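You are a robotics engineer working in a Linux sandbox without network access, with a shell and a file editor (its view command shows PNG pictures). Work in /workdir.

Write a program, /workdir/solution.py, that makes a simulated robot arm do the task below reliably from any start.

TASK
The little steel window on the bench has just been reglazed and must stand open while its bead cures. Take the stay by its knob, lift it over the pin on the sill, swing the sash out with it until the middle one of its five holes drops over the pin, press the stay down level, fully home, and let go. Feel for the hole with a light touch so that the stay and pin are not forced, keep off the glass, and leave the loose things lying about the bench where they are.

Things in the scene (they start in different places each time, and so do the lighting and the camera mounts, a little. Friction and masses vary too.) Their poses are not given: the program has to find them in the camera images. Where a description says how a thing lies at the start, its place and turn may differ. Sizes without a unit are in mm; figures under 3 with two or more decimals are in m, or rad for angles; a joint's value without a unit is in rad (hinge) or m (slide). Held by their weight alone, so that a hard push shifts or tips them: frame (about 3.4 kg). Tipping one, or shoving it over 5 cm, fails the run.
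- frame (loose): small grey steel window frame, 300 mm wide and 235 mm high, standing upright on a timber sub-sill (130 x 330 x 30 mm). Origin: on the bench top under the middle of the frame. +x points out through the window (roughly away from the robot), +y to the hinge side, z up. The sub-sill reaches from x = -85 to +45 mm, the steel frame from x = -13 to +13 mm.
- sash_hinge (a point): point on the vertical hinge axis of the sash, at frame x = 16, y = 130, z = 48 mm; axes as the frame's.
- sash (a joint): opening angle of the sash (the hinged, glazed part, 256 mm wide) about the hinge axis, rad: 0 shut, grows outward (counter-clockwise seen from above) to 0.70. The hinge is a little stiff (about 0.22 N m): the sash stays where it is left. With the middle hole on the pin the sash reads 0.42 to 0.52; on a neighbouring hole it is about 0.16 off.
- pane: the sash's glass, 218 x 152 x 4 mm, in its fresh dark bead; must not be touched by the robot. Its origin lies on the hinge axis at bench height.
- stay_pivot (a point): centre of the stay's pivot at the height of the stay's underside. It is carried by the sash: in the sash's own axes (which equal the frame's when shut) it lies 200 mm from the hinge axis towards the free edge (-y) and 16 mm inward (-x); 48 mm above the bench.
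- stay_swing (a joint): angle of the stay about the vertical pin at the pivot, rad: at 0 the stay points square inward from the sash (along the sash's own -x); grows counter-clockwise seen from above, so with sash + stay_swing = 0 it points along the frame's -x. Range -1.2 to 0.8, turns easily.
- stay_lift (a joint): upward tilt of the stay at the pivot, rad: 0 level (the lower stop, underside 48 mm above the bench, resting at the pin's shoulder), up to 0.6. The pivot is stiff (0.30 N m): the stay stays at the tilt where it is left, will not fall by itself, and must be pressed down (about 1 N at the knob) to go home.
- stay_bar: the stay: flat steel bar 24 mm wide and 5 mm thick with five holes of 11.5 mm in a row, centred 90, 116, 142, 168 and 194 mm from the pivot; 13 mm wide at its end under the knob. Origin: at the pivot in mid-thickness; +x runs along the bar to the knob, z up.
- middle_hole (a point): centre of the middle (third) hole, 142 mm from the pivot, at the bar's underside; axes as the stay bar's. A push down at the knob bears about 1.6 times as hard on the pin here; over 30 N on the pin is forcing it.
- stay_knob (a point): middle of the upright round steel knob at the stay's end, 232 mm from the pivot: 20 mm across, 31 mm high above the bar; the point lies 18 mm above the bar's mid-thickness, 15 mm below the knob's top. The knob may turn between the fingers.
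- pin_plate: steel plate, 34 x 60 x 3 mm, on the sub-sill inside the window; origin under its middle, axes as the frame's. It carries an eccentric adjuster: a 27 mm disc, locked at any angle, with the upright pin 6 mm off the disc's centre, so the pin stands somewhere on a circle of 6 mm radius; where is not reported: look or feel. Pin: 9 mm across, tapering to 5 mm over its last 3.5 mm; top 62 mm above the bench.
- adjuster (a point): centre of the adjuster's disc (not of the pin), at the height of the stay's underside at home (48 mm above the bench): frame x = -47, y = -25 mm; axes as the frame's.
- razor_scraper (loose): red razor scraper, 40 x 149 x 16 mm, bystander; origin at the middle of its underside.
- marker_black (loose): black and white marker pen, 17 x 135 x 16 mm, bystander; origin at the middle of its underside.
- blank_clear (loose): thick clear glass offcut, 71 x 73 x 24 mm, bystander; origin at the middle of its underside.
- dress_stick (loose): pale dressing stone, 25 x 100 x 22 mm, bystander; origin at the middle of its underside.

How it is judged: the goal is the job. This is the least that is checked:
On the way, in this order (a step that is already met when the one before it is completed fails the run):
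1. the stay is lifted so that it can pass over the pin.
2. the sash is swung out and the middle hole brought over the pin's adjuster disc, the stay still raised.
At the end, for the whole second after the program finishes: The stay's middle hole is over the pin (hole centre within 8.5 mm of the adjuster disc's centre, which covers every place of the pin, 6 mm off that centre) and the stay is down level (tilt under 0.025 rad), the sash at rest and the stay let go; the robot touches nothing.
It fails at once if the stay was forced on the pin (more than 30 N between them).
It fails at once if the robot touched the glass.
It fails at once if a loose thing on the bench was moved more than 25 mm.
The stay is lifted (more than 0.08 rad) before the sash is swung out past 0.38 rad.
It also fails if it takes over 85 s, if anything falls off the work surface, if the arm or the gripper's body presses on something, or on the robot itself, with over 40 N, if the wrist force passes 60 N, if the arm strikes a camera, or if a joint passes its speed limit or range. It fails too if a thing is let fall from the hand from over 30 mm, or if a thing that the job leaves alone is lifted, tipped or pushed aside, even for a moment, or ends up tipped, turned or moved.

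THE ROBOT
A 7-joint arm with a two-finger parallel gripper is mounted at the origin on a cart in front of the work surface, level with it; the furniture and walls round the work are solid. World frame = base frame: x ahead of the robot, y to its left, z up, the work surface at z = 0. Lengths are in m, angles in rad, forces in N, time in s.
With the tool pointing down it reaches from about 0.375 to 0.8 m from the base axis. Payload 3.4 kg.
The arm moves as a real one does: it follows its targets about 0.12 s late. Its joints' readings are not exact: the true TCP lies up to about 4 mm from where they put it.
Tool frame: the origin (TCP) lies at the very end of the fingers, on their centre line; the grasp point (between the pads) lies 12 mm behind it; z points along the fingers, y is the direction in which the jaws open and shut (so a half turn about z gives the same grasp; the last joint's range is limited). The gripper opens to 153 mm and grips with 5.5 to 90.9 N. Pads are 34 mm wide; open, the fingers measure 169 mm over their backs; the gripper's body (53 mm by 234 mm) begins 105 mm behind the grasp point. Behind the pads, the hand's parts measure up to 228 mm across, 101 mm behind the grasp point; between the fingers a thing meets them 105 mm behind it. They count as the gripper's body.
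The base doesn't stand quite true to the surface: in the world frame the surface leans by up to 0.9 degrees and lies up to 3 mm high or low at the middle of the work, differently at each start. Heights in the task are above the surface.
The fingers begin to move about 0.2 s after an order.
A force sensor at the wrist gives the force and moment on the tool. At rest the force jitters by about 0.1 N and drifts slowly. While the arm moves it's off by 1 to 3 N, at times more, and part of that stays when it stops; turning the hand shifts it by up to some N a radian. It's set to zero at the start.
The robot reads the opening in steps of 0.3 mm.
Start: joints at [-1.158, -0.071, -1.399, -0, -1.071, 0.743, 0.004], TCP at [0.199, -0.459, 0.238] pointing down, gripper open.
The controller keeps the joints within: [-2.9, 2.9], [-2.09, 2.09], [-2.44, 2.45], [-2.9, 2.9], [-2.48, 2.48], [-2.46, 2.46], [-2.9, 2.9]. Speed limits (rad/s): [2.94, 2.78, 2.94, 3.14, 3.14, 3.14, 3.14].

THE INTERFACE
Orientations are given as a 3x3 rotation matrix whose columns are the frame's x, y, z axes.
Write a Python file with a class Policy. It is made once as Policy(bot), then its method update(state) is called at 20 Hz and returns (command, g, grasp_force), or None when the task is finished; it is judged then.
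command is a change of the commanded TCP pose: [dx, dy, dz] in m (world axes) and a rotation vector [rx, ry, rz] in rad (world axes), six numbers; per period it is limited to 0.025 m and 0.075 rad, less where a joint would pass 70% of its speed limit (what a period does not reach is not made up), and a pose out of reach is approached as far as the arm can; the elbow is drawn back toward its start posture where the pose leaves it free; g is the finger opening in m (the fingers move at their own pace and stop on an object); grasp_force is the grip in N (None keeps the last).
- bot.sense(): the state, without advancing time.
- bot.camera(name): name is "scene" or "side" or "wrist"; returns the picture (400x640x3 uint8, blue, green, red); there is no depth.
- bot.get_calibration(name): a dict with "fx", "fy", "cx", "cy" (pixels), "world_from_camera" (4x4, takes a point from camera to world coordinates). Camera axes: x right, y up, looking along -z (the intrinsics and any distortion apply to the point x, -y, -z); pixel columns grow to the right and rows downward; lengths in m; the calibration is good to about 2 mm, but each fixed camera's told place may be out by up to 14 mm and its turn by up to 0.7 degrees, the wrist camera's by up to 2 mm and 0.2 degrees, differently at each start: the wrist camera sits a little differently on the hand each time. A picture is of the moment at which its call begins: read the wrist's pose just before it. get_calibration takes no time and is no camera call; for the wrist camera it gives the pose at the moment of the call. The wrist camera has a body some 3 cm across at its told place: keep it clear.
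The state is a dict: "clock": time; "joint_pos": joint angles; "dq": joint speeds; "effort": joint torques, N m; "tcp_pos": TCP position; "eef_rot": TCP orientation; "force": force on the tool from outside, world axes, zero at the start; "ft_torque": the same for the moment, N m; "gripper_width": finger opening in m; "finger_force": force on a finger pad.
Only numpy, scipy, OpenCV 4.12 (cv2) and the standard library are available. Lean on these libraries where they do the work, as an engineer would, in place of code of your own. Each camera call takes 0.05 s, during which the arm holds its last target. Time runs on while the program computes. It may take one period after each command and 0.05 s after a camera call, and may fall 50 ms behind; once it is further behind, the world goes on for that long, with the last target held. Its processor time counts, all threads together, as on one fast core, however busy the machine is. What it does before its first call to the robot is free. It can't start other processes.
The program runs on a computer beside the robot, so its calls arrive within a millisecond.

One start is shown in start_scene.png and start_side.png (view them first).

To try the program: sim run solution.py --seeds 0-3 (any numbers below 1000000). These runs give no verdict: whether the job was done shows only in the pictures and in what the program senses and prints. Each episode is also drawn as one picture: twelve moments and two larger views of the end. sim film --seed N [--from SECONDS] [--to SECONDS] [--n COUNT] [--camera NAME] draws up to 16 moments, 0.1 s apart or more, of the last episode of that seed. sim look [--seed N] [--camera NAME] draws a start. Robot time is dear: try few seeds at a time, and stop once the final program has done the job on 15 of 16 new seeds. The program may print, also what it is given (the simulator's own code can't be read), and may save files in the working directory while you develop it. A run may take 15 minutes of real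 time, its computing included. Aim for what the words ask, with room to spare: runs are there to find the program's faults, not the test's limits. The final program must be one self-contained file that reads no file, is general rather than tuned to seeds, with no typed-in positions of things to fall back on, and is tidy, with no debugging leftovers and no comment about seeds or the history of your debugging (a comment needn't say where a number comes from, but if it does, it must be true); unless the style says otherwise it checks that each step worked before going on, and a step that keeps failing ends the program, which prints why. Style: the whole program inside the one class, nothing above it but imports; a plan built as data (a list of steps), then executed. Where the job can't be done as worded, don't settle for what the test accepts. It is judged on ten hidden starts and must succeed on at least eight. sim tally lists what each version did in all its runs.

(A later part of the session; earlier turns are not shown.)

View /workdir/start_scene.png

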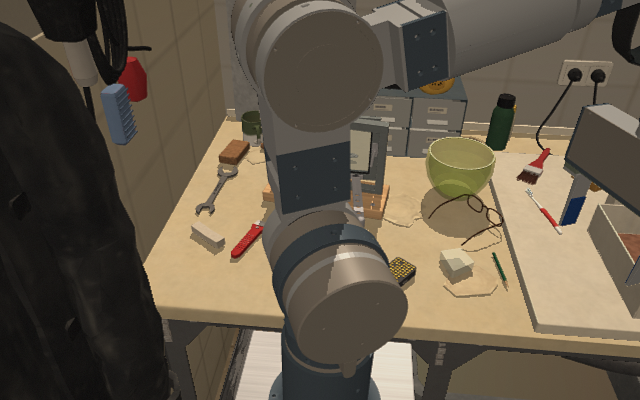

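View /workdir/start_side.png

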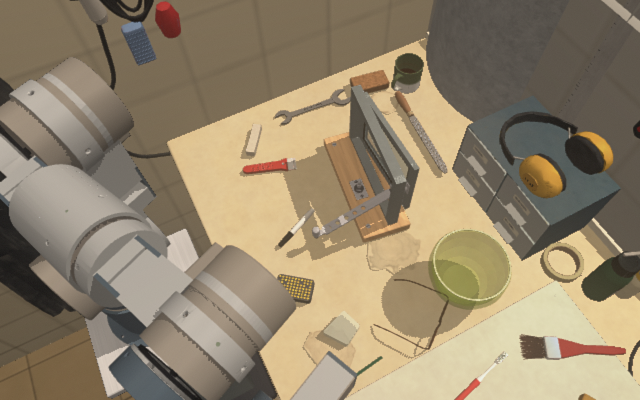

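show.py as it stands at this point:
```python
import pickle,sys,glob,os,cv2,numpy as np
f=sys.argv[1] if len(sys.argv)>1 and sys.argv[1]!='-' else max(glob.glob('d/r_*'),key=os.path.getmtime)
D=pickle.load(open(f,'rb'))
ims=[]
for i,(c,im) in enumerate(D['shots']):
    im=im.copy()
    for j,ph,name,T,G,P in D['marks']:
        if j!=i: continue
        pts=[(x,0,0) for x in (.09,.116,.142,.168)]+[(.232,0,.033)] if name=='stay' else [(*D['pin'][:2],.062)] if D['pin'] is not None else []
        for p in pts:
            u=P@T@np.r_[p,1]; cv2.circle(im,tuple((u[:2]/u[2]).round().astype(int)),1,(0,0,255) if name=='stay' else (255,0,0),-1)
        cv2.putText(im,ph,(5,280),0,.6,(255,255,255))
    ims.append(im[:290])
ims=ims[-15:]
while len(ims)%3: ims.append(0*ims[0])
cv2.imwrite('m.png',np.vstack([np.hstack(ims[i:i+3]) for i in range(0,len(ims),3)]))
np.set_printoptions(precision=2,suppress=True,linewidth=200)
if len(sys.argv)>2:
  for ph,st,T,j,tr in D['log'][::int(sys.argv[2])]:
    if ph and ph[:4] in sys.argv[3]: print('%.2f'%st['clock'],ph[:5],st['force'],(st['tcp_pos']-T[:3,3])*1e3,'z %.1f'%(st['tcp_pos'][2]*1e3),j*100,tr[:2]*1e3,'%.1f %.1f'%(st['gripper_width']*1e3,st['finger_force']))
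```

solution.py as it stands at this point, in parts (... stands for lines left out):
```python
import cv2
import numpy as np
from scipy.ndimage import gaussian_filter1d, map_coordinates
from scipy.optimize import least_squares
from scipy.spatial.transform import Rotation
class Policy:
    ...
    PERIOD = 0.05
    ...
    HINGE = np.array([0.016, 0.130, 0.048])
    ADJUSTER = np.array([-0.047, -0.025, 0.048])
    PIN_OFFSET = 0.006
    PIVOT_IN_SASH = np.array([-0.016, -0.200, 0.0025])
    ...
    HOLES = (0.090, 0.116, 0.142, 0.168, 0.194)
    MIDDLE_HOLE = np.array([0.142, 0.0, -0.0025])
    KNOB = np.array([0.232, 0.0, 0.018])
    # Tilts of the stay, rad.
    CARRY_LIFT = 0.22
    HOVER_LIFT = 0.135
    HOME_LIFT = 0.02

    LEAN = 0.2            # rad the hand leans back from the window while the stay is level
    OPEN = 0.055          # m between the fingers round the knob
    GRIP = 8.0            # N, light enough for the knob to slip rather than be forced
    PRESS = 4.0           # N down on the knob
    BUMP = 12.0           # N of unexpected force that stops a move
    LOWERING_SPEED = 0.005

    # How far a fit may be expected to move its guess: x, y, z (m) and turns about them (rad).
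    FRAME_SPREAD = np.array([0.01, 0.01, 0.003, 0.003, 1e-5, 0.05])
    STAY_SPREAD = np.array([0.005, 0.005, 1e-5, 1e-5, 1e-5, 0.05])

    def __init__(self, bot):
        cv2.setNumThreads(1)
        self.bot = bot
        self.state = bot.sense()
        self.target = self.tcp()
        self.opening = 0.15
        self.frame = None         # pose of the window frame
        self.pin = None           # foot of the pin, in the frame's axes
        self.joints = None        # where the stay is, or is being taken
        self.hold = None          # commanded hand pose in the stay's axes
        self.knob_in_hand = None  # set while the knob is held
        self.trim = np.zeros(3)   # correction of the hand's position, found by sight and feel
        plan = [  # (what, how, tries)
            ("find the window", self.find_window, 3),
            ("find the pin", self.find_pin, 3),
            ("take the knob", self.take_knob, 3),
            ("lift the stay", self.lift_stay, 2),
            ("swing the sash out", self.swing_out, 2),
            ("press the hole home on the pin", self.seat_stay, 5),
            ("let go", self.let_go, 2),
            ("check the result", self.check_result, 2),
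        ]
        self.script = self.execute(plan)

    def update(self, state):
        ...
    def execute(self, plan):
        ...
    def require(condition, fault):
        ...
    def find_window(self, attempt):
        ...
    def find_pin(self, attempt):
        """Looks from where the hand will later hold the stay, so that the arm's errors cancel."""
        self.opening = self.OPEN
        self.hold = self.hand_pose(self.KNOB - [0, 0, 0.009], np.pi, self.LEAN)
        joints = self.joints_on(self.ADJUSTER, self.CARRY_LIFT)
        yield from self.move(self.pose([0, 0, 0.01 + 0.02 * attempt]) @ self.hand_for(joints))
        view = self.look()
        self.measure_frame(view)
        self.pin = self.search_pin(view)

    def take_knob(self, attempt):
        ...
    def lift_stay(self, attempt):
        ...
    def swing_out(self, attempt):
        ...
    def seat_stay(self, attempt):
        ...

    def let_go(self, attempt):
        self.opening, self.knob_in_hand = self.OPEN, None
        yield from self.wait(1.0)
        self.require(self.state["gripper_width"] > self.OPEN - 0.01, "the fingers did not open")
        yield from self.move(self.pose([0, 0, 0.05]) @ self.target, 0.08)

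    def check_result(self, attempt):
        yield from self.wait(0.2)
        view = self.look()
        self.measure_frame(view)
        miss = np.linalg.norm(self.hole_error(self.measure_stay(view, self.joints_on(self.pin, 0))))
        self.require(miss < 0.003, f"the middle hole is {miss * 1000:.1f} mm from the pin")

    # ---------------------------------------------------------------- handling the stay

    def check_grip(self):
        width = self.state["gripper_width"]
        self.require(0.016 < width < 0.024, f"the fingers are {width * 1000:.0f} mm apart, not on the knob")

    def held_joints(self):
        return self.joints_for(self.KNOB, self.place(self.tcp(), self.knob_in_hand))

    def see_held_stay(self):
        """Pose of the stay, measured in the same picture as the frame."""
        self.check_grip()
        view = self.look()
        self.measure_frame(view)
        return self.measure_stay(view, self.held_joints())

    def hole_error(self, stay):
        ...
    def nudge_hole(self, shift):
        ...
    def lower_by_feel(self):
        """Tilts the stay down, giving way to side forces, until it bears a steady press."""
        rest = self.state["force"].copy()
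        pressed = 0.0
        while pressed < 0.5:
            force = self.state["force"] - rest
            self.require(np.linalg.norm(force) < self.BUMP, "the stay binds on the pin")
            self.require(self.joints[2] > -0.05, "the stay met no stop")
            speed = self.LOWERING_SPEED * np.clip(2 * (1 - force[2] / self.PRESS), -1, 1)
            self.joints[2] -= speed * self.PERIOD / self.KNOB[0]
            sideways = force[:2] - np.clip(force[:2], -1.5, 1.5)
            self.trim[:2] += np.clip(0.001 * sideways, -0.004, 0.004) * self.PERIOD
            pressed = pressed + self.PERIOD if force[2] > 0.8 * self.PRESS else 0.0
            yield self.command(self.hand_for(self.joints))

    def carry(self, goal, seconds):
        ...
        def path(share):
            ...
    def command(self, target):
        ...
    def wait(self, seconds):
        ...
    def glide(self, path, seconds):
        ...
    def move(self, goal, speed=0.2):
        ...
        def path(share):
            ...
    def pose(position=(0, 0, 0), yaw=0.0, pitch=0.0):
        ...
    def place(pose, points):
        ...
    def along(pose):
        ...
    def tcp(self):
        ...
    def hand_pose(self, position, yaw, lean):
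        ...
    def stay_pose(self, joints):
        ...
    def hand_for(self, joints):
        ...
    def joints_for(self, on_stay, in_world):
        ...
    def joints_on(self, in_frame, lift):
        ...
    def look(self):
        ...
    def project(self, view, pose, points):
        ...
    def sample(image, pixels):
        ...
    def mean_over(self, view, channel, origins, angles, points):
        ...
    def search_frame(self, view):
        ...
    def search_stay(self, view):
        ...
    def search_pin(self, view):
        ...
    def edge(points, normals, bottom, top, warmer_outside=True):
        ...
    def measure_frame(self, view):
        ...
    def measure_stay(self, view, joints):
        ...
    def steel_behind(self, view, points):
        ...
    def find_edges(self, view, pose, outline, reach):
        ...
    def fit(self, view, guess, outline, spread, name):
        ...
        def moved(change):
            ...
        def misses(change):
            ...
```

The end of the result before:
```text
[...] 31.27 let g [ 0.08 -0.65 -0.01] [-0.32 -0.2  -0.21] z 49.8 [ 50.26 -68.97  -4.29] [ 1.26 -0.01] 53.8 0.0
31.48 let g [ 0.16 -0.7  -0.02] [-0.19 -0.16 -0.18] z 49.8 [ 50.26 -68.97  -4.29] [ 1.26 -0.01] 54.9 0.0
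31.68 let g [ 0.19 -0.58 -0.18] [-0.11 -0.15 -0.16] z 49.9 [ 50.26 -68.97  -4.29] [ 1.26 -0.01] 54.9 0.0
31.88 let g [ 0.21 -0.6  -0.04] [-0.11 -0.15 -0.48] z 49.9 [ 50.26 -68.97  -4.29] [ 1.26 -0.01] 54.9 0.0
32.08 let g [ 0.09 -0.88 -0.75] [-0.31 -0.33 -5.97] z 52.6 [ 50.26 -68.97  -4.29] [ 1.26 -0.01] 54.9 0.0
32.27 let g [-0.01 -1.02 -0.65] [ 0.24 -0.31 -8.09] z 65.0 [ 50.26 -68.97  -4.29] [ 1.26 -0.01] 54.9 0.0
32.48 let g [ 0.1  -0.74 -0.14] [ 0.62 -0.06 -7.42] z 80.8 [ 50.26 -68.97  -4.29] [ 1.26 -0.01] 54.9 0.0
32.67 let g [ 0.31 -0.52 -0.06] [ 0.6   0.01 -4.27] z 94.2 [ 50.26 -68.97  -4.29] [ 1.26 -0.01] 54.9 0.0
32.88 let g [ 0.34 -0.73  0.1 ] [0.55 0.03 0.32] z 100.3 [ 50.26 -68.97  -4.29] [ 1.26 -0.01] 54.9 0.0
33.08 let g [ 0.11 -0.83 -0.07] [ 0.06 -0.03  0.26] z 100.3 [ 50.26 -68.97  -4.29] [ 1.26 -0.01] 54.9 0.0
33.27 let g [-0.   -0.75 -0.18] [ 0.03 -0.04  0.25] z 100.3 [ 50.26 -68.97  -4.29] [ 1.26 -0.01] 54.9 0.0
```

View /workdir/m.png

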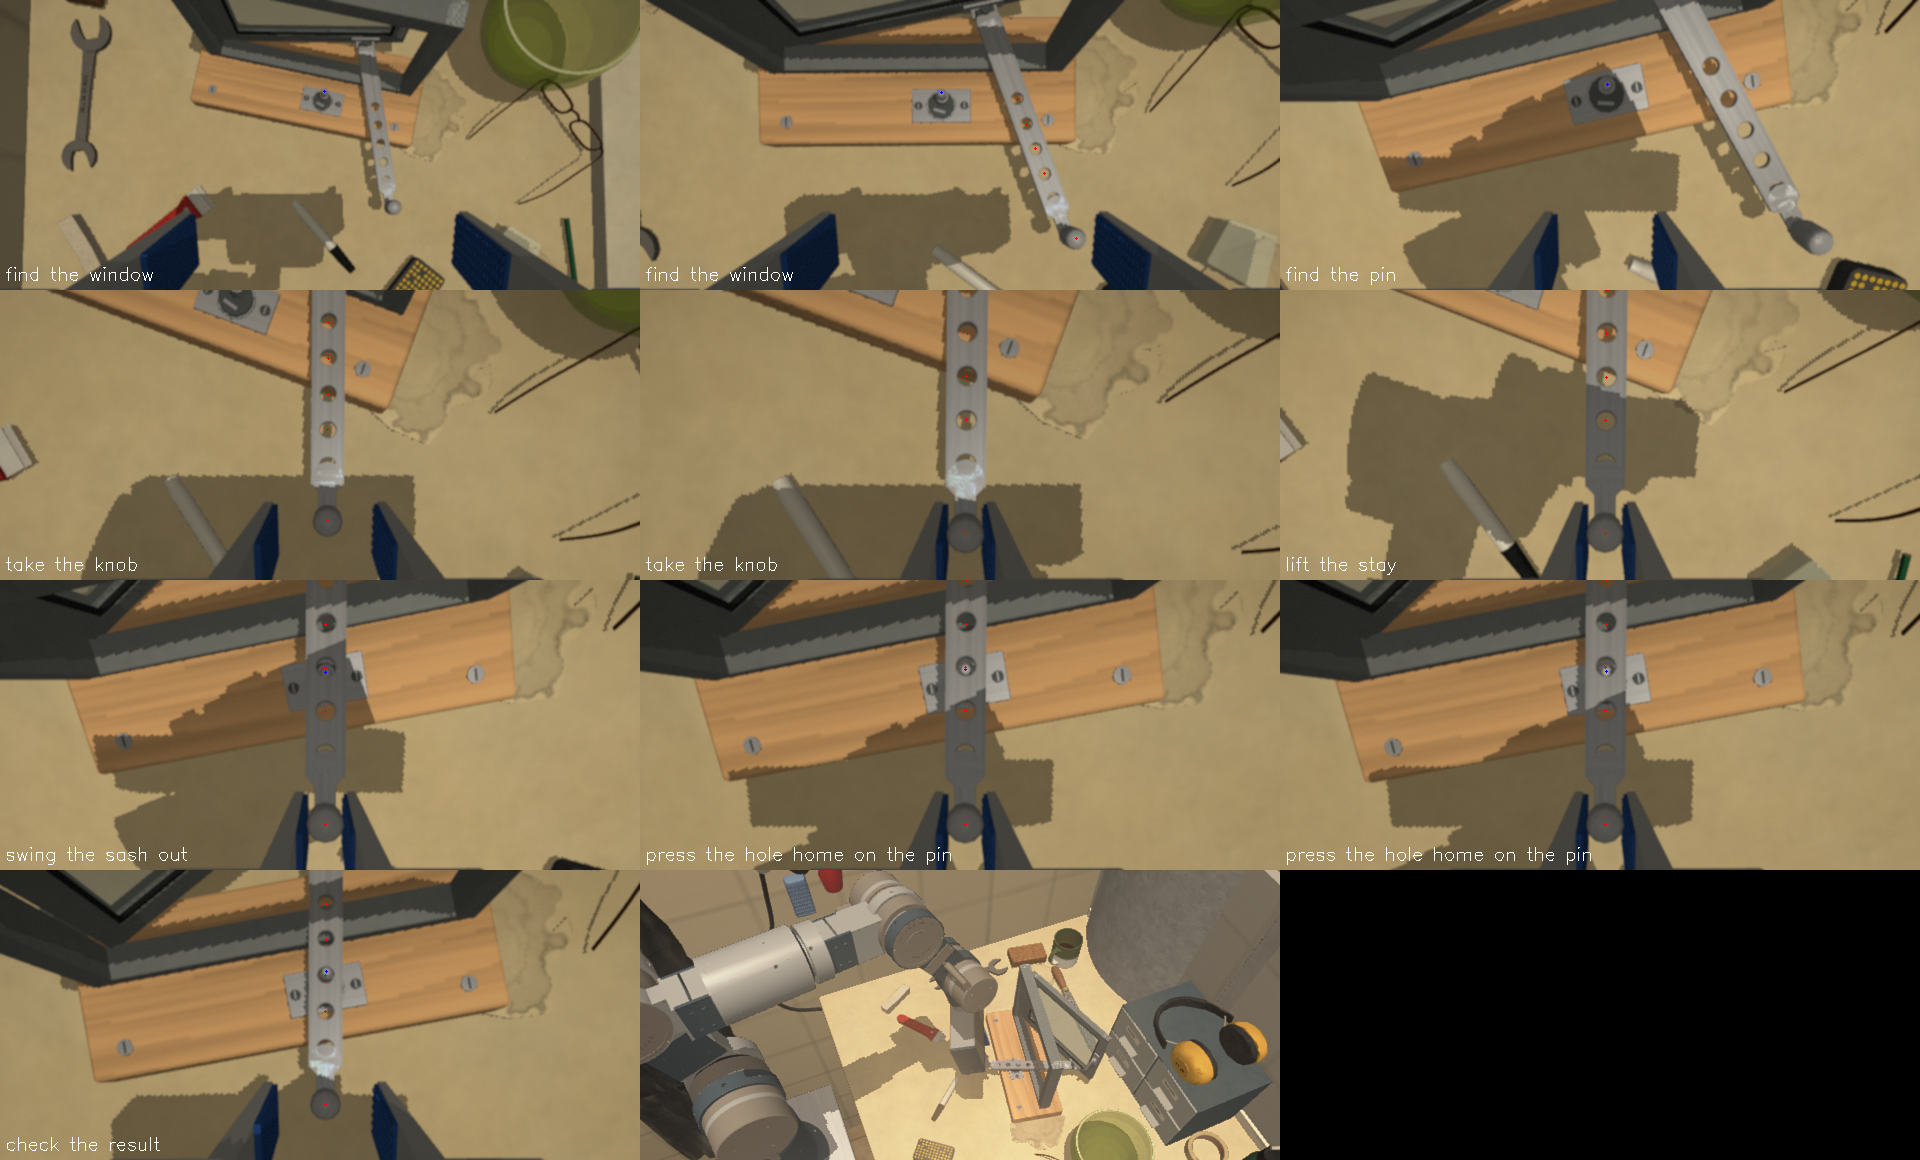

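```bash
cd /workdir; python3 - <<'E'
s=open('solution.py').read()
a=s.index("    def check_result"); b=s.index("    # ---------------------------------------------------------------- handling")
s=s[:a]+'''    def check_result(self, attempt):
        """Sights the middle hole from both sides; where the two lines cross gives its height too."""
        level = self.joints_on(self.pin, 0)
        blinds, eyes = [], []
        for side in (-1, 1):
            yield from self.move(self.stay_pose(level) @ self.pose([0, 0.06 * side, 0.05]) @ self.hold)
            view = self.look()
            self.measure_frame(view)
            to_frame = np.linalg.inv(self.frame)
            eye = self.place(to_frame, view["camera"][:3, 3])
            ray = self.place(to_frame @ self.measure_stay(view, level), self.MIDDLE_HOLE) - eye
            off_ray.append(np.eye(3) - np.outer(ray, ray) / (ray @ ray))
            eyes.append(off_ray[-1] @ eye)
        error = np.linalg.solve(sum(off_ray), sum(eyes)) - self.pin
        miss, lift = np.linalg.norm(error[:2]), error[2] / self.MIDDLE_HOLE[0]
        print(f"The middle hole is {miss * 1000:.1f} mm from the pin's axis, the stay's tilt {lift:.3f} rad.")
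        self.require(miss < 0.003 and lift < self.HOME_LIFT, "the stay is not home on the pin")

'''.replace("blinds","off_ray")+s[b:]
s=s.replace("PRESS = 4.0 ","PRESS = 3.0 ").replace("self.joints[2] > -0.05","self.joints[2] > -0.08")
open('solution.py','w').write(s)
E
cat solution.py tail.py > dev.py; sim run dev.py --seeds 9,12,13,5
```

```text
seed 9: ran (36.42 s, 0.32 s of it while the program computed)
  peaks (forces smoothed over 0.04 s; joint_speed as a share of its limit): {'wrist_N': 3.46, 'joint_speed': 0.39}
  printed:
      take the knob t 13.0 joints [0.095 0.054 0.   ] kih [-1.555 -1.323 -8.178] trim [0. 0. 0.] w 0.0197
       err swing  [0.752 0.37 ]
       err press  [0.547 0.244]
       err press  [-0.011 -0.107]
      press the hole home on the pin t 30.2 joints [ 0.494 -0.725 -0.031] kih [-1.555 -1.323 -8.178] trim [0.531 0.324 0.   ] w 0.0197
    The middle hole is 0.3 mm from the pin's axis, the stay's tilt -0.001 rad.
    The window stands open on the stay's middle hole.
      frame [ 0.617  0.146 -0.   ] yaw 0.43 pin deg 38
      fitq i83 i88 t99 i98 t95 t93 t100 i85 t100 i85 t97 i86 t100 i88 t100 i75 t100
seed 12: ran (35.45 s, 0.45 s of it while the program computed)
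  peaks (forces smoothed over 0.04 s; joint_speed as a share of its limit): {'wrist_N': 3.86, 'joint_speed': 0.35}
  printed:
      take the knob t 13.0 joints [ 0.107 -0.029  0.   ] kih [-1.324  0.095 -8.197] trim [0. 0. 0.] w 0.0197
       err swing  [ 0.512 -0.499]
       err press  [ 0.058 -0.276]
      press the hole home on the pin t 29.2 joints [ 0.473 -0.73  -0.03 ] kih [-1.324  0.095 -8.197] trim [ 0.338 -0.1    0.   ] w 0.0197
    The middle hole is 0.4 mm from the pin's axis, the stay's tilt 0.002 rad.
    The window stands open on the stay's middle hole.
      frame [ 0.673 -0.014  0.006] yaw -0.39 pin deg 70
      fitq i90 i95 t98 i98 t94 t81 t92 i80 t95 i83 t90 i85 t100 i80 t100
seed 13: ran (35.71 s, 0.51 s of it while the program computed)
  peaks (forces smoothed over 0.04 s; joint_speed as a share of its limit): {'wrist_N': 3.8, 'joint_speed': 0.41}
  printed:
      take the knob t 13.2 joints [0.091 0.203 0.   ] kih [-1.567 -1.498 -8.131] trim [0. 0. 0.] w 0.0197
       err swing  [0.376 0.363]
       err press  [0.078 0.107]
      press the hole home on the pin t 29.5 joints [ 0.489 -0.724 -0.032] kih [-1.567 -1.498 -8.131] trim [-0.221  0.     0.   ] w 0.0197
    The middle hole is 0.1 mm from the pin's axis, the stay's tilt -0.004 rad.
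    The window stands open on the stay's middle hole.
      frame [0.576 0.143 0.003] yaw 0.35 pin deg 41
      fitq i95 i96 t98 i98 t98 t99 t100 i84 t100 i86 t100 i87 t100 i85 t100
seed 5: ran (36.62 s, 0.37 s of it while the program computed)
  peaks (forces smoothed over 0.04 s; joint_speed as a share of its limit): {'wrist_N': 3.64, 'joint_speed': 0.32}
  printed:
      take the knob t 12.9 joints [0.09  0.128 0.   ] kih [-1.403 -0.841 -8.257] trim [0. 0. 0.] w 0.0197
       err swing  [1.367 0.092]
       err press  [0.911 0.206]
       err press  [-0.202  0.074]
      press the hole home on the pin t 30.4 joints [ 0.437 -0.677 -0.034] kih [-1.403 -0.841 -8.257] trim [1.399 0.554 0.   ] w 0.0197
    The middle hole is 0.8 mm from the pin's axis, the stay's tilt 0.007 rad.
    The window stands open on the stay's middle hole.
      frame [ 0.65  -0.046 -0.   ] yaw -0.29 pin deg -179
      fitq i89 i92 t100 i98 t95 t91 t97 i81 t96 i81 t93 i82 t96 i83 t100 i81 t98
seed 5 drawn, picture: /workdir/pics/film_11_5.png
seed 9 drawn, picture: /workdir/pics/film_11_9.png
seed 12 drawn, picture: /workdir/pics/film_11_12.png
seed 13 drawn, picture: /workdir/pics/film_11_13.png
4 run
```

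View /workdir/pics/film_11_12.png

```bash
cd /workdir; sim film --seed 13 --from 4 --to 35 --n 12 --camera side; python3 show.py d/r_0.650*
```

View /workdir/m.png

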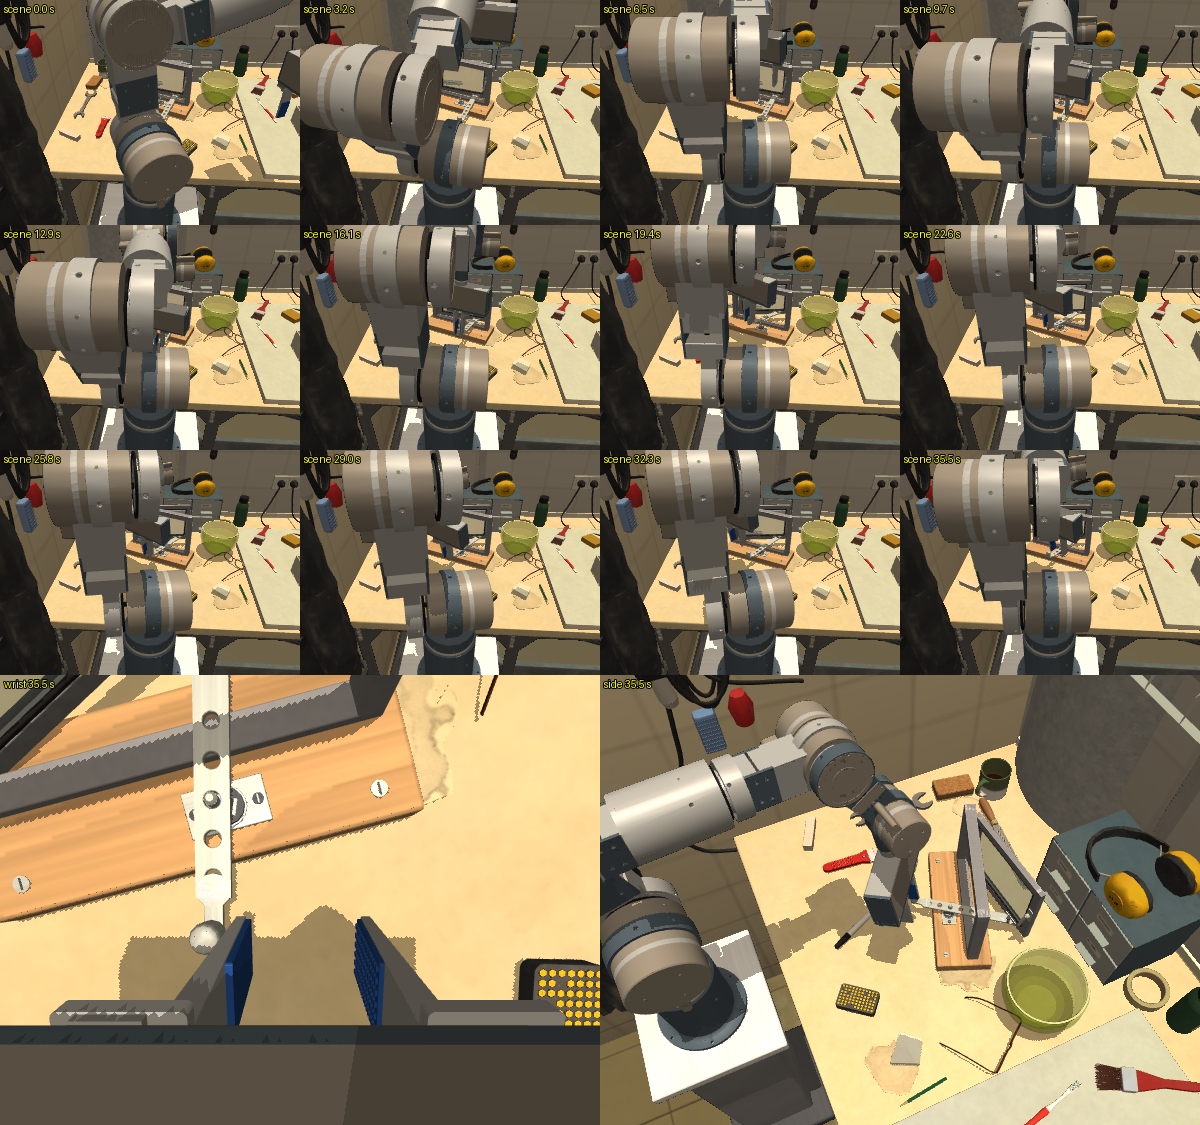

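```text
picture: /workdir/pics/part_0_13.png
```

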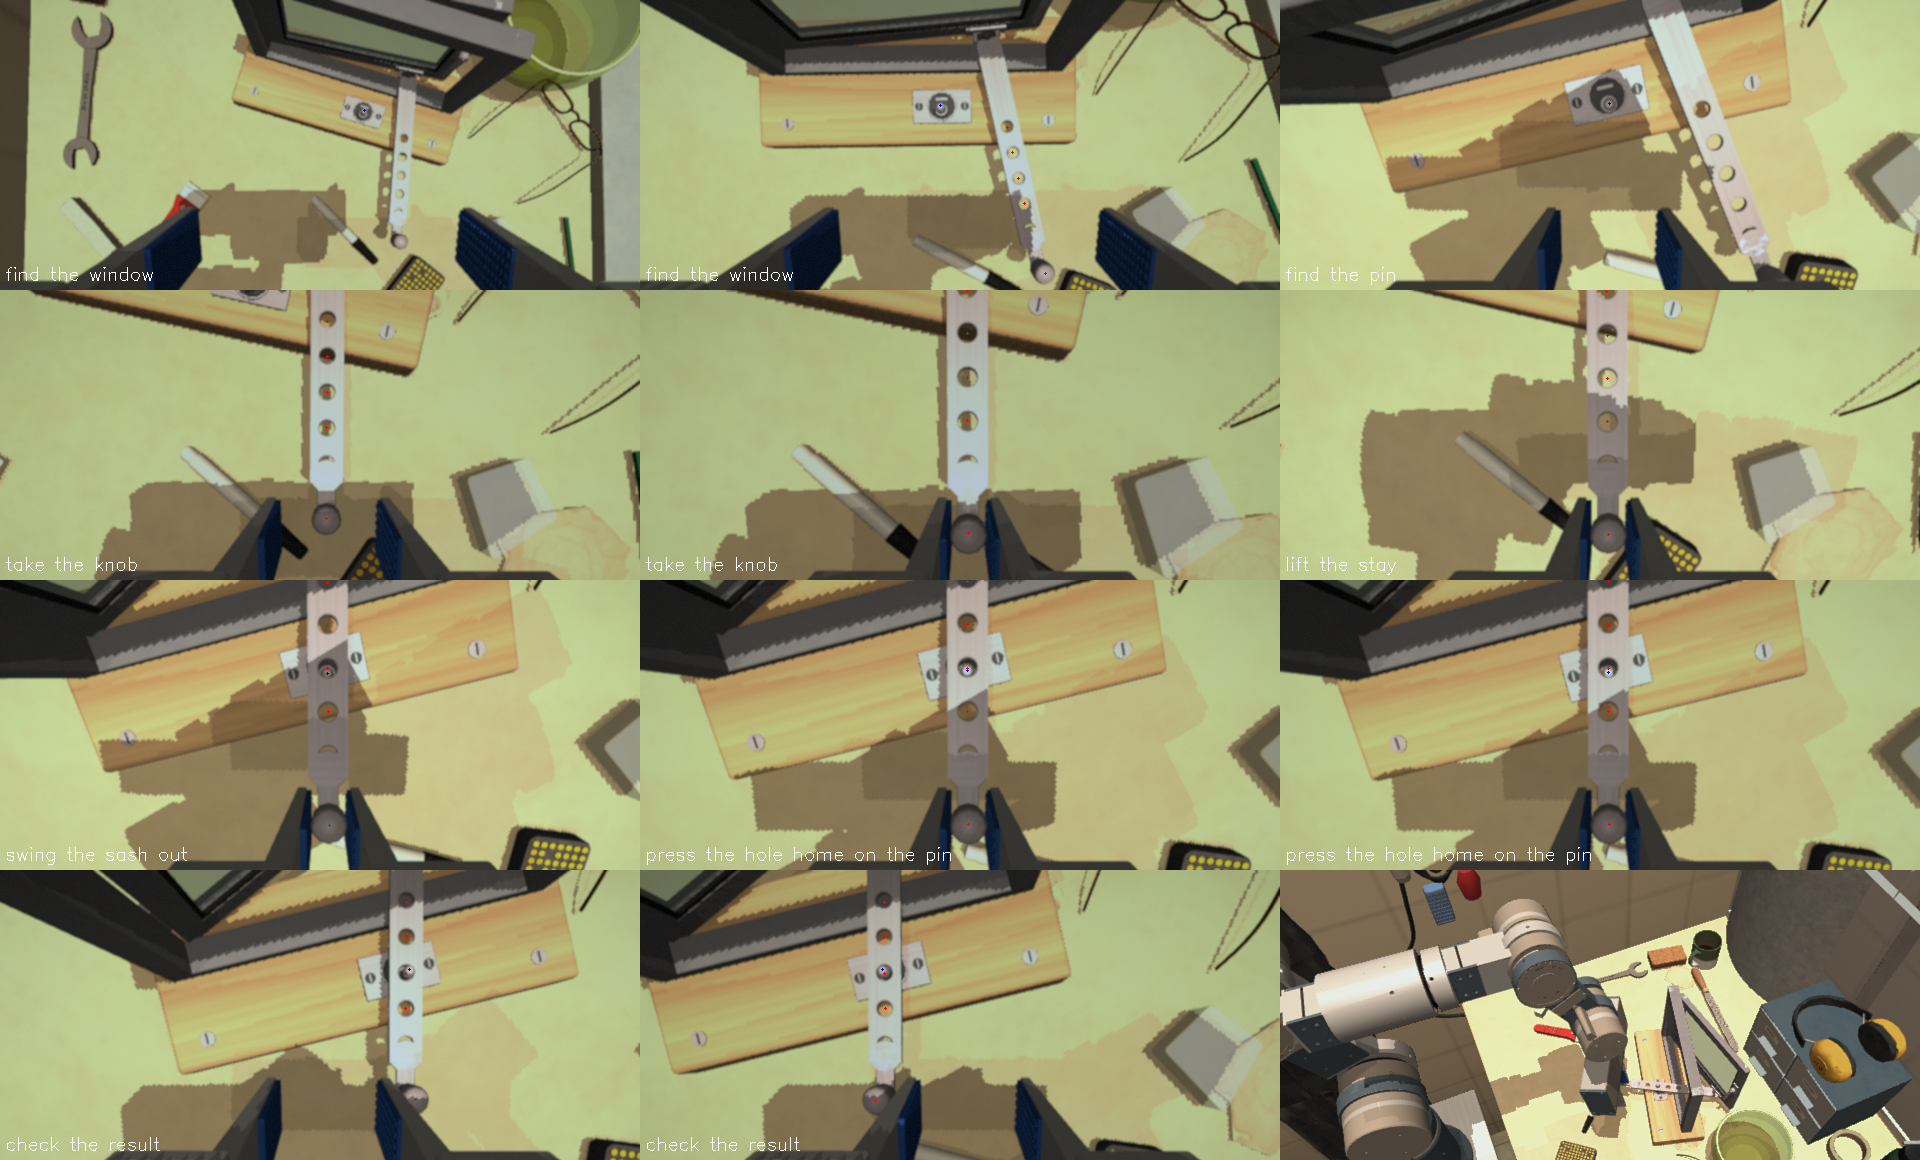

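View /workdir/pics/part_0_13.png

```bash
cd /workdir; python3 - <<'E'
s=open('solution.py').read()
s=s.replace('''        self.hold = self.hand_pose(self.KNOB - [0, 0, 0.009], np.pi, self.LEAN)
''','').replace('''        self.hold = None          # commanded hand pose in the stay's axes
''','').replace('''        plan = [  #''','''        self.hold = self.hand_pose(self.KNOB - [0, 0, 0.009], np.pi, self.LEAN)  # hand in the stay's axes
        plan = [  #''')
s=s.replace("# N, light enough for the knob to slip rather than be forced","# N").replace("LOWERING_SPEED = 0.005","LOWER_SPEED = 0.005   # m/s at the knob").replace("LOWERING_SPEED","LOWER_SPEED")
s=s.replace('''Looks from where the hand will later hold the stay, so that the arm's errors cancel.''','''Looks down on the pin from about where the hand will later hold the raised stay.''')
s=s.replace('''        off_ray, eyes = [], []
''','''        normal, moment = np.zeros((3, 3)), np.zeros(3)
''').replace('''            off_ray.append(np.eye(3) - np.outer(ray, ray) / (ray @ ray))
            eyes.append(off_ray[-1] @ eye)
        error = np.linalg.solve(sum(off_ray), sum(eyes)) - self.pin
''','''            off_ray = np.eye(3) - np.outer(ray, ray) / (ray @ ray)
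            normal, moment = normal + off_ray, moment + off_ray @ eye
        error = np.linalg.solve(normal, moment) - self.pin
''')
open('solution.py','w').write(s)
E
cat solution.py tail.py > dev.py; cat >> dev.py <<'E'
    def search_pin(s,v): return super().search_pin(v)+[0,0.005,0]
E
sim run dev.py --seeds 4; python3 show.py - 8 "pres" | cut -c1-150
```

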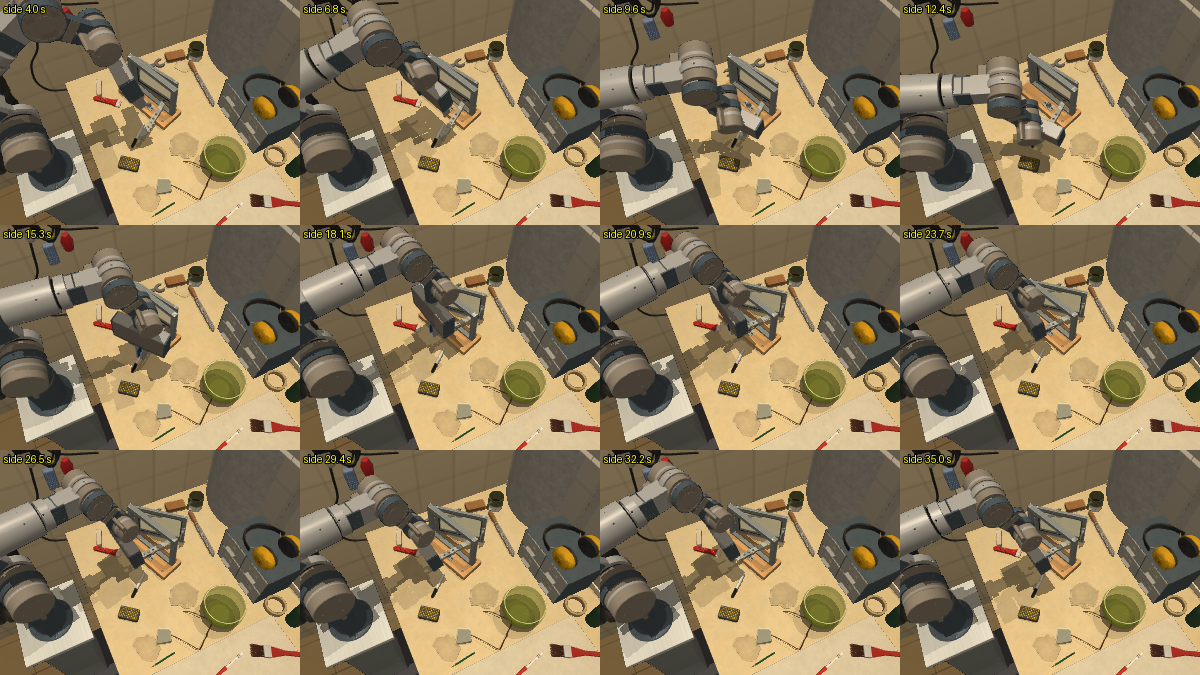

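```text
seed 4: ran (65.53 s, 0.78 s of it while the program computed)
  peaks (forces smoothed over 0.04 s; joint_speed as a share of its limit): {'wrist_N': 5.21, 'joint_speed': 0.32}
  printed:
      take the knob t 13.1 joints [0.171 0.046 0.   ] kih [-1.427 -0.448 -8.188] trim [0. 0. 0.] w 0.0197
       err swing  [ 0.788 -0.276]
       err press  [ 0.722 -0.15 ]
       err press  [-0.517 -0.151]
       err press  [-0.017  0.039]
    Try 1 of 5 to press the hole home on the pin failed: the stay stopped at a tilt of 0.084 rad.
       err press  [1.458 0.039]
       err press  [ 0.325 -0.235]
       err press  [-0.353 -0.208]
       err press  [-0.833  0.143]
    Try 2 of 5 to press the hole home on the pin failed: the stay stopped at a tilt of 0.121 rad.
       err press  [ 1.14  -2.376]
       err press  [-0.134 -0.679]
       err press  [-0.506  0.023]
       err press  [-0.216  0.136]
    Try 3 of 5 to press the hole home on the pin failed: the stay stopped at a tilt of 0.098 rad.
       err press  [3.617 0.724]
       err press  [-0.205 -0.627]
       err press  [-0.153 -0.078]
    Try 4 of 5 to press the hole home on the pin failed: the stay stopped at a tilt of 0.091 rad.
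       err press  [-0.731  2.417]
       err press  [0.38  0.758]
       err press  [ 0.437 -0.12 ]
       err press  [-0.062 -0.05 ]
    Try 5 of 5 to press the hole home on the pin failed: the stay stopped at a tilt of 0.096 rad.
    Giving up: could not press the hole home on the pin.
      frame [ 0.664 -0.031  0.002] yaw -0.26 pin deg 100
      fitq i91 i91 t100 i98 t98 t94 t99 i81 t100 i82 t100 i82 t98 i82 t98 i82 t100 i81 t100 i82 t98 i82 t100 i82 t100 i82 t100 i82 t100 i81 t100 i81 t100 i82 t100 i81 t98 i81 t98 i82 t100 i82 t100 i81 t100
seed 4 drawn, picture: /workdir/pics/film_12_4.png
1 run
19.39 press [-0.5   0.11 -1.6 ] [ 0.32 -0.54  1.01] z 112.2 [ 43.71 -74.95  21.83] [0. 0.] 19.7 8.0
19.79 press [ 0.98 -0.7   0.34] [ 1.1  -0.7   3.28] z 107.6 [ 43.71 -74.95  18.8 ] [0. 0.] 19.7 8.0
20.19 press [ 1.92 -1.05  0.57] [ 0.36 -0.58  2.9 ] z 98.2 [ 43.71 -74.95  14.83] [0. 0.] 19.7 8.0
20.59 press [ 1.65 -0.99  0.49] [-0.09 -0.31  0.69] z 93.0 [ 43.71 -74.95  13.5 ] [0. 0.] 19.7 8.0
20.99 press [-0.14  0.19  0.94] [-0.03 -0.29  0.66] z 93.0 [ 43.71 -74.95  13.5 ] [0. 0.] 19.7 8.0
21.44 press [-0.76  0.41  0.87] [-0.21 -0.46  0.59] z 93.2 [ 43.71 -74.95  13.5 ] [ 0.81 -0.01] 19.7 8.0
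21.84 press [-0.32  0.27  0.66] [ 0.32 -0.44  0.68] z 93.3 [ 43.71 -74.95  13.5 ] [ 0.81 -0.01] 19.7 8.0
22.29 press [ 0.13 -0.03  0.49] [ 0.89 -0.13  0.74] z 93.3 [ 43.71 -74.95  13.5 ] [ 0.16 -0.38] 19.7 8.0
22.69 press [ 1.85 -0.91 -0.09] [ 0.55 -0.3   0.76] z 93.3 [ 43.71 -74.95  13.5 ] [ 0.16 -0.38] 19.7 8.0
23.14 press [ 1.6  -0.47  0.4 ] [ 0.34 -0.6   1.29] z 92.8 [ 43.71 -74.95  13.07] [ 0.16 -0.38] 19.7 8.0
23.54 press [ 1.57 -0.73  0.31] [-0.14 -0.53  1.16] z 90.7 [ 43.71 -74.95  12.21] [ 0.16 -0.38] 19.7 8.0
23.94 press [ 0.75 -0.45  0.64] [-0.05 -0.42  1.14] z 88.7 [ 43.71 -74.95  11.34] [ 0.16 -0.38] 19.7 8.0
24.34 press [ 0.08 -0.14  0.7 ] [-0.   -0.38  1.15] z 86.8 [ 43.71 -74.95  10.48] [ 0.14 -0.38] 19.7 8.0
24.74 press [-0.03  0.23  0.72] [ 0.18 -0.41  1.19] z 84.8 [ 43.71 -74.95   9.62] [-0.06 -0.38] 19.7 8.0
25.14 press [-0.14  0.29  3.36] [ 0.4  -0.39  1.06] z 83.2 [ 43.71 -74.95   8.95] [-0.27 -0.38] 19.7 8.0
25.54 press [-0.17 -0.16  2.38] [ 0.61 -0.33  0.91] z 83.3 [ 43.71 -74.95   9.09] [-0.45 -0.38] 19.7 8.0
25.94 press [ 2.26 -0.97  4.14] [ 0.54 -0.35  0.43] z 82.8 [ 43.71 -74.95   9.06] [-0.54 -0.38] 19.7 8.0
26.34 press [ 2.06 -0.56  2.89] [ 0.49 -0.57  1.33] z 83.0 [ 43.71 -74.95   8.75] [-0.54 -0.38] 19.7 8.0
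26.74 press [ 2.21 -1.59  1.85] [ 0.37 -0.42  0.96] z 83.0 [ 43.71 -74.95   8.94] [-0.54 -0.38] 19.7 8.0
27.14 press [ 2.19 -0.85  3.44] [ 0.11 -0.42  0.04] z 82.4 [ 43.71 -74.95   9.07] [-0.54 -0.38] 19.7 8.0
27.54 press [ 2.77 -1.04  4.71] [ 0.04 -0.41  0.53] z 82.3 [ 43.71 -74.95   8.8 ] [-0.54 -0.38] 19.7 8.0
27.94 press [ 2.62 -1.94  2.27] [ 0.17 -0.36  1.25] z 83.0 [ 43.71 -74.95   8.78] [-0.54 -0.38] 19.7 8.0
28.34 press [ 0.21 -2.28  2.23] [-0.47 -0.75  0.82] z 81.9 [ 43.71 -74.95   8.52] [-0.66 -0.38] 19.7 8.0
28.74 press [-0.5  -3.15  3.15] [-0.37 -0.45  0.5 ] z 81.4 [ 43.71 -74.95   8.43] [-0.75 -0.56] 19.7 8.0
29.14 press [-1.17 -2.91  1.84] [-0.16 -0.21 -0.28] z 81.6 [ 43.71 -74.95   8.84] [-0.96 -0.66] 19.7 8.0
29.54 press [-0.49  0.45 -1.84] [ 0.14  0.18 -1.09] z 85.7 [ 43.71 -74.95  10.99] [-0.96 -0.66] 19.7 8.0
29.94 press [-0.33  0.48 -1.77] [ 0.19 -0.28 -0.4 ] z 91.3 [ 43.71 -74.95  13.13] [-0.96 -0.66] 19.7 8.0
30.34 press [-0.03  0.42 -2.11] [ 0.28 -0.45  0.64] z 93.2 [ 43.71 -74.95  13.5 ] [-0.96 -0.66] 19.7 8.0
30.79 press [ 0.92 -0.19 -2.19] [-0.01 -0.54  0.66] z 93.2 [ 43.71 -74.95  13.5 ] [ 0.78 -0.18] 19.7 8.0
31.19 press [-0.59  0.43 -1.62] [-0.49 -0.71  0.48] z 93.1 [ 43.71 -74.95  13.5 ] [ 0.78 -0.18] 19.7 8.0
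31.59 press [-0.62  0.05 -1.95] [-0.08 -0.28  0.56] z 93.1 [ 43.71 -74.95  13.5 ] [ 0.78 -0.18] 19.7 8.0
32.04 press [-0.84  0.28 -1.71] [-0.09 -0.11  0.73] z 93.3 [ 43.71 -74.95  13.5 ] [ 1.09 -0.43] 19.7 8.0
32.44 press [-0.99  0.3  -1.81] [ 0.06 -0.17  0.66] z 93.2 [ 43.71 -74.95  13.5 ] [ 1.09 -0.43] 19.7 8.0
32.89 press [-1.15  0.54 -1.75] [ 0.71 -0.18  0.71] z 93.2 [ 43.71 -74.95  13.5 ] [ 0.62 -0.83] 19.7 8.0
33.29 press [ 0.52 -0.05 -2.01] [ 0.75 -0.54  0.78] z 93.3 [ 43.71 -74.95  13.5 ] [ 0.62 -0.83] 19.7 8.0
33.74 press [ 1.75 -0.62 -2.26] [ 0.83 -0.58  0.74] z 93.3 [ 43.71 -74.95  13.5 ] [-0.33 -0.86] 19.7 8.0
34.14 press [ 1.85 -0.76 -2.33] [ 0.15 -0.54  0.68] z 93.2 [ 43.71 -74.95  13.5 ] [-0.33 -0.86] 19.7 8.0
34.54 press [ 1.83 -0.73 -2.23] [-0.04 -1.12  0.67] z 93.2 [ 43.71 -74.95  13.5 ] [0.53 3.48] 19.7 8.0
34.94 press [ 1.33 -1.74 -2.1 ] [-0.02 -0.5   0.61] z 93.1 [ 43.71 -74.95  13.5 ] [0.53 3.48] 19.7 8.0
35.34 press [ 1.41 -1.91 -2.3 ] [ 0.04 -0.32  0.63] z 93.2 [ 43.71 -74.95  13.5 ] [0.53 3.48] 19.7 8.0
35.74 press [ 1.13 -1.41 -0.76] [ 0.05 -0.46  1.09] z 91.7 [ 43.71 -74.95  12.64] [0.53 3.48] 19.7 8.0
36.14 press [ 0.69 -1.14  0.53] [ 0.08 -0.36  0.85] z 90.4 [ 43.71 -74.95  12.21] [0.53 3.48] 19.7 8.0
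36.54 press [ 0.29 -0.94  0.56] [ 0.05 -0.37  0.65] z 90.0 [ 43.71 -74.95  12.13] [0.53 3.48] 19.7 8.0
36.94 press [ 0.19 -1.01 -0.16] [ 0.17 -0.19  0.38] z 90.8 [ 43.71 -74.95  12.56] [0.53 3.48] 19.7 8.0
37.34 press [-0.57 -0.29 -1.21] [ 0.21 -0.34  0.18] z 92.1 [ 43.71 -74.95  13.22] [0.53 3.48] 19.7 8.0
37.74 press [-0.08 -0.32 -2.  ] [ 0.22 -0.43  0.58] z 93.1 [ 43.71 -74.95  13.5 ] [0.53 3.48] 19.7 8.0
38.14 press [ 0.42 -0.87 -2.22] [ 0.21 -0.44  0.64] z 93.2 [ 43.71 -74.95  13.5 ] [0.53 3.48] 19.7 8.0
38.59 press [-0.34  0.52 -1.61] [-0.51  0.87  0.56] z 93.1 [ 43.71 -74.95  13.5 ] [1.2  0.37] 19.7 8.0
38.99 press [-0.72  1.2  -1.83] [-0.17 -0.24  0.59] z 93.1 [ 43.71 -74.95  13.5 ] [1.2  0.37] 19.7 8.0
39.44 press [-0.86  1.23 -1.76] [0.24 0.32 0.63] z 93.2 [ 43.71 -74.95  13.5 ] [ 0.85 -0.65] 19.7 8.0
39.84 press [-0.6   1.45 -1.68] [ 0.22 -0.43  0.64] z 93.2 [ 43.71 -74.95  13.5 ] [ 0.85 -0.65] 19.7 8.0
40.29 press [-0.63  1.21 -1.7 ] [ 0.48 -0.41  0.67] z 93.2 [ 43.71 -74.95  13.5 ] [ 0.25 -0.76] 19.7 8.0
40.69 press [ 1.68 -0.13 -2.21] [ 0.68 -0.59  0.81] z 93.4 [ 43.71 -74.95  13.5 ] [ 0.25 -0.76] 19.7 8.0
41.14 press [ 1.78 -0.21 -2.32] [ 0.62 -0.58  0.75] z 93.3 [ 43.71 -74.95  13.5 ] [-3.3  -1.63] 19.7 8.0
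41.54 press [ 1.72 -0.42 -1.75] [ 0.13 -0.05  0.6 ] z 93.2 [ 43.71 -74.95  13.5 ] [-3.3  -1.63] 19.7 8.0
41.94 press [ 0.62  0.4  -1.66] [-0.28 -0.38  0.62] z 93.2 [ 43.71 -74.95  13.5 ] [-3.3  -1.63] 19.7 8.0
42.34 press [ 0.2   0.76 -0.22] [-0.12 -0.8   1.  ] z 91.8 [ 43.71 -74.95  12.75] [-3.3  -1.63] 19.7 8.0
42.74 press [0.23 0.31 0.95] [ 0.12 -0.44  0.94] z 90.3 [ 43.71 -74.95  12.11] [-3.3  -1.63] 19.7 8.0
43.14 press [-0.23  0.66  0.87] [ 0.12 -0.42  0.87] z 89.4 [ 43.71 -74.95  11.76] [-3.3  -1.63] 19.7 8.0
43.54 press [-0.25  0.5   0.92] [ 0.13 -0.41  0.87] z 88.5 [ 43.71 -74.95  11.36] [-3.3  -1.63] 19.7 8.0
43.94 press [-0.48  0.84  0.83] [ 0.14 -0.42  0.9 ] z 87.7 [ 43.71 -74.95  11.  ] [-3.3  -1.63] 19.7 8.0
44.34 press [-0.85  0.97  0.95] [ 0.13 -0.41  0.89] z 86.9 [ 43.71 -74.95  10.64] [-3.3  -1.63] 19.7 8.0
44.74 press [-0.8   0.99  1.01] [ 0.12 -0.41  0.83] z 86.1 [ 43.71 -74.95  10.34] [-3.3  -1.63] 19.7 8.0
45.14 press [-0.82  1.    1.04] [ 0.17 -0.42  0.86] z 85.5 [ 43.71 -74.95  10.03] [-3.3  -1.63] 19.7 8.0
45.54 press [-0.78  0.88  1.17] [ 0.17 -0.42  0.87] z 84.8 [ 43.71 -74.95   9.74] [-3.3  -1.63] 19.7 8.0
45.94 press [-0.29  0.54  0.3 ] [ 0.24 -0.2  -0.17] z 85.5 [ 43.71 -74.95  10.49] [-3.3  -1.63] 19.7 8.0
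46.34 press [-0.93  0.89 -1.64] [ 0.14 -0.3  -0.62] z 89.2 [ 43.71 -74.95  12.3 ] [-3.3  -1.63] 19.7 8.0
46.74 press [-0.5   1.36 -1.61] [ 0.25 -0.42  0.27] z 92.8 [ 43.71 -74.95  13.48] [-3.3  -1.63] 19.7 8.0
47.14 press [ 0.29  0.59 -1.74] [ 0.28 -0.46  0.66] z 93.2 [ 43.71 -74.95  13.5 ] [-3.3  -1.63] 19.7 8.0
47.59 press [-1.25  1.07 -1.52] [-2.69 -1.7   0.47] z 93.1 [ 43.71 -74.95  13.5 ] [1.19 0.46] 19.7 8.0
47.99 press [-0.49  0.13 -1.77] [ 0.08 -0.37  0.56] z 93.2 [ 43.71 -74.95  13.5 ] [1.19 0.46] 19.7 8.0
48.44 press [ 0.15 -0.25 -1.96] [0.27 0.02 0.66] z 93.2 [ 43.71 -74.95  13.5 ] [ 0.77 -0.51] 19.7 8.0
48.84 press [-0.38  0.57 -1.5 ] [ 0.17 -0.17  0.68] z 93.2 [ 43.71 -74.95  13.5 ] [ 0.77 -0.51] 19.7 8.0
49.29 press [-0.4   0.86 -1.47] [ 0.12 -0.3   0.61] z 93.1 [ 43.71 -74.95  13.5 ] [-0.1  -4.85] 19.7 8.0
49.69 press [-0.31  0.95 -1.88] [ 0.24 -0.1   0.69] z 93.3 [ 43.71 -74.95  13.5 ] [-0.1  -4.85] 19.7 8.0
50.09 press [-0.36  1.07 -1.44] [ 0.14 -0.57  0.67] z 93.3 [ 43.71 -74.95  13.5 ] [-0.1  -4.85] 19.7 8.0
50.49 press [ 1.37 -0.01 -0.98] [ 0.33 -0.59  1.23] z 92.2 [ 43.71 -74.95  12.75] [-0.1  -4.85] 19.7 8.0
50.89 press [ 1.46 -0.18  0.33] [ 0.31 -0.45  1.24] z 90.3 [ 43.71 -74.95  11.94] [ 0.   -4.85] 19.7 8.0
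51.29 press [1.16 0.17 0.64] [ 0.13 -0.42  1.03] z 88.8 [ 43.71 -74.95  11.35] [ 0.15 -4.85] 19.7 8.0
51.69 press [0.83 0.16 0.48] [ 0.11 -0.4   0.95] z 87.6 [ 43.71 -74.95  10.9 ] [ 0.16 -4.85] 19.7 8.0
52.09 press [0.68 0.18 0.82] [ 0.12 -0.4   0.92] z 86.7 [ 43.71 -74.95  10.49] [ 0.16 -4.85] 19.7 8.0
52.49 press [0.44 0.49 0.75] [ 0.11 -0.4   0.89] z 85.7 [ 43.71 -74.95  10.1 ] [ 0.16 -4.85] 19.7 8.0
52.89 press [0.43 0.34 0.85] [ 0.1  -0.39  0.79] z 84.8 [ 43.71 -74.95   9.75] [ 0.16 -4.85] 19.7 8.0
53.29 press [0.03 0.46 1.01] [ 0.1  -0.39  0.8 ] z 84.1 [ 43.71 -74.95   9.44] [ 0.16 -4.85] 19.7 8.0
53.69 press [-0.2   0.48  1.07] [ 0.1  -0.4   0.78] z 83.5 [ 43.71 -74.95   9.19] [ 0.16 -4.85] 19.7 8.0
54.09 press [-0.17  0.6   0.91] [ 0.06 -0.38  0.47] z 83.0 [ 43.71 -74.95   9.09] [ 0.16 -4.85] 19.7 8.0
54.49 press [-0.63  0.77 -1.52] [ 0.15 -0.05 -0.64] z 85.6 [ 43.71 -74.95  10.7 ] [ 0.16 -4.85] 19.7 8.0
54.89 press [-1.12  1.13 -1.87] [ 0.14 -0.34 -0.52] z 90.5 [ 43.71 -74.95  12.8 ] [ 0.16 -4.85] 19.7 8.0
55.29 press [-0.28  1.01 -1.68] [ 0.29 -0.46  0.64] z 93.3 [ 43.71 -74.95  13.5 ] [ 0.16 -4.85] 19.7 8.0
55.69 press [ 0.71  0.4  -2.08] [ 0.26 -0.47  0.65] z 93.3 [ 43.71 -74.95  13.5 ] [ 0.16 -4.85] 19.7 8.0
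56.14 press [ 1.76 -1.28 -2.37] [ 0.35 -1.65  0.75] z 93.3 [ 43.71 -74.95  13.5 ] [-0.01 -1.56] 19.7 8.0
56.54 press [ 1.76 -2.04 -2.5 ] [ 0.19 -0.57  0.72] z 93.3 [ 43.71 -74.95  13.5 ] [-0.01 -1.56] 19.7 8.0
56.99 press [ 1.63 -2.08 -2.24] [-0.28 -0.89  0.5 ] z 93.1 [ 43.71 -74.95  13.5 ] [ 0.66 -0.35] 19.7 8.0
57.39 press [ 1.49 -1.92 -2.06] [-0.13 -0.24  0.58] z 93.2 [ 43.71 -74.95  13.5 ] [ 0.66 -0.35] 19.7 8.0
57.84 press [ 0.79 -1.46 -2.05] [-0.36 -0.21  0.6 ] z 93.2 [ 43.71 -74.95  13.5 ] [ 1.14 -0.4 ] 19.7 8.0
58.24 press [-0.64 -0.57 -1.57] [-0.25 -0.26  0.56] z 93.1 [ 43.71 -74.95  13.5 ] [ 1.14 -0.4 ] 19.7 8.0
58.74 press [-0.75 -0.45 -1.66] [-0.68 -0.48  0.64] z 93.2 [ 43.71 -74.95  13.5 ] [4.7  0.46] 19.7 8.0
59.14 press [-0.43 -0.62 -1.67] [ 0.49 -0.52  0.68] z 93.3 [ 43.71 -74.95  13.5 ] [4.7  0.46] 19.7 8.0
59.54 press [ 0.32 -1.17 -1.98] [ 0.5  -0.49  0.67] z 93.2 [ 43.71 -74.95  13.5 ] [4.7  0.46] 19.7 8.0
59.94 press [ 1.99 -2.05 -0.92] [ 0.39 -0.55  1.32] z 91.9 [ 43.71 -74.95  12.64] [4.71 0.46] 19.7 8.0
60.34 press [ 1.95 -1.82  0.29] [ 0.28 -0.42  1.08] z 90.1 [ 43.71 -74.95  11.95] [4.75 0.46] 19.7 8.0
60.74 press [ 1.75 -1.5   0.32] [ 0.2  -0.42  0.9 ] z 89.1 [ 43.71 -74.95  11.6 ] [4.77 0.46] 19.7 8.0
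61.14 press [ 1.81 -1.86  0.27] [ 0.17 -0.42  0.92] z 88.2 [ 43.71 -74.95  11.2 ] [4.78 0.46] 19.7 8.0
61.54 press [ 1.86 -2.    0.29] [ 0.16 -0.42  0.92] z 87.2 [ 43.71 -74.95  10.77] [4.79 0.46] 19.7 8.0
61.94 press [ 1.62 -1.69  0.31] [ 0.13 -0.41  0.88] z 86.5 [ 43.71 -74.95  10.44] [4.82 0.46] 19.7 8.0
62.34 press [ 1.75 -1.76  0.48] [ 0.13 -0.41  0.85] z 85.6 [ 43.71 -74.95  10.07] [4.82 0.46] 19.7 8.0
62.74 press [ 1.42 -1.65  0.59] [ 0.12 -0.4   0.8 ] z 84.8 [ 43.71 -74.95   9.75] [4.82 0.46] 19.7 8.0
63.14 press [ 1.28 -1.53  0.65] [ 0.12 -0.4   0.74] z 84.3 [ 43.71 -74.95   9.55] [4.82 0.46] 19.7 8.0
63.54 press [ 0.59 -0.46  0.29] [ 0.06 -0.32  0.6 ] z 84.1 [ 43.71 -74.95   9.55] [4.82 0.46] 53.8 0.0
63.94 press [ 0.51 -0.45  0.13] [ 0.06 -0.32  0.61] z 84.1 [ 43.71 -74.95   9.55] [4.82 0.46] 54.9 0.0
```

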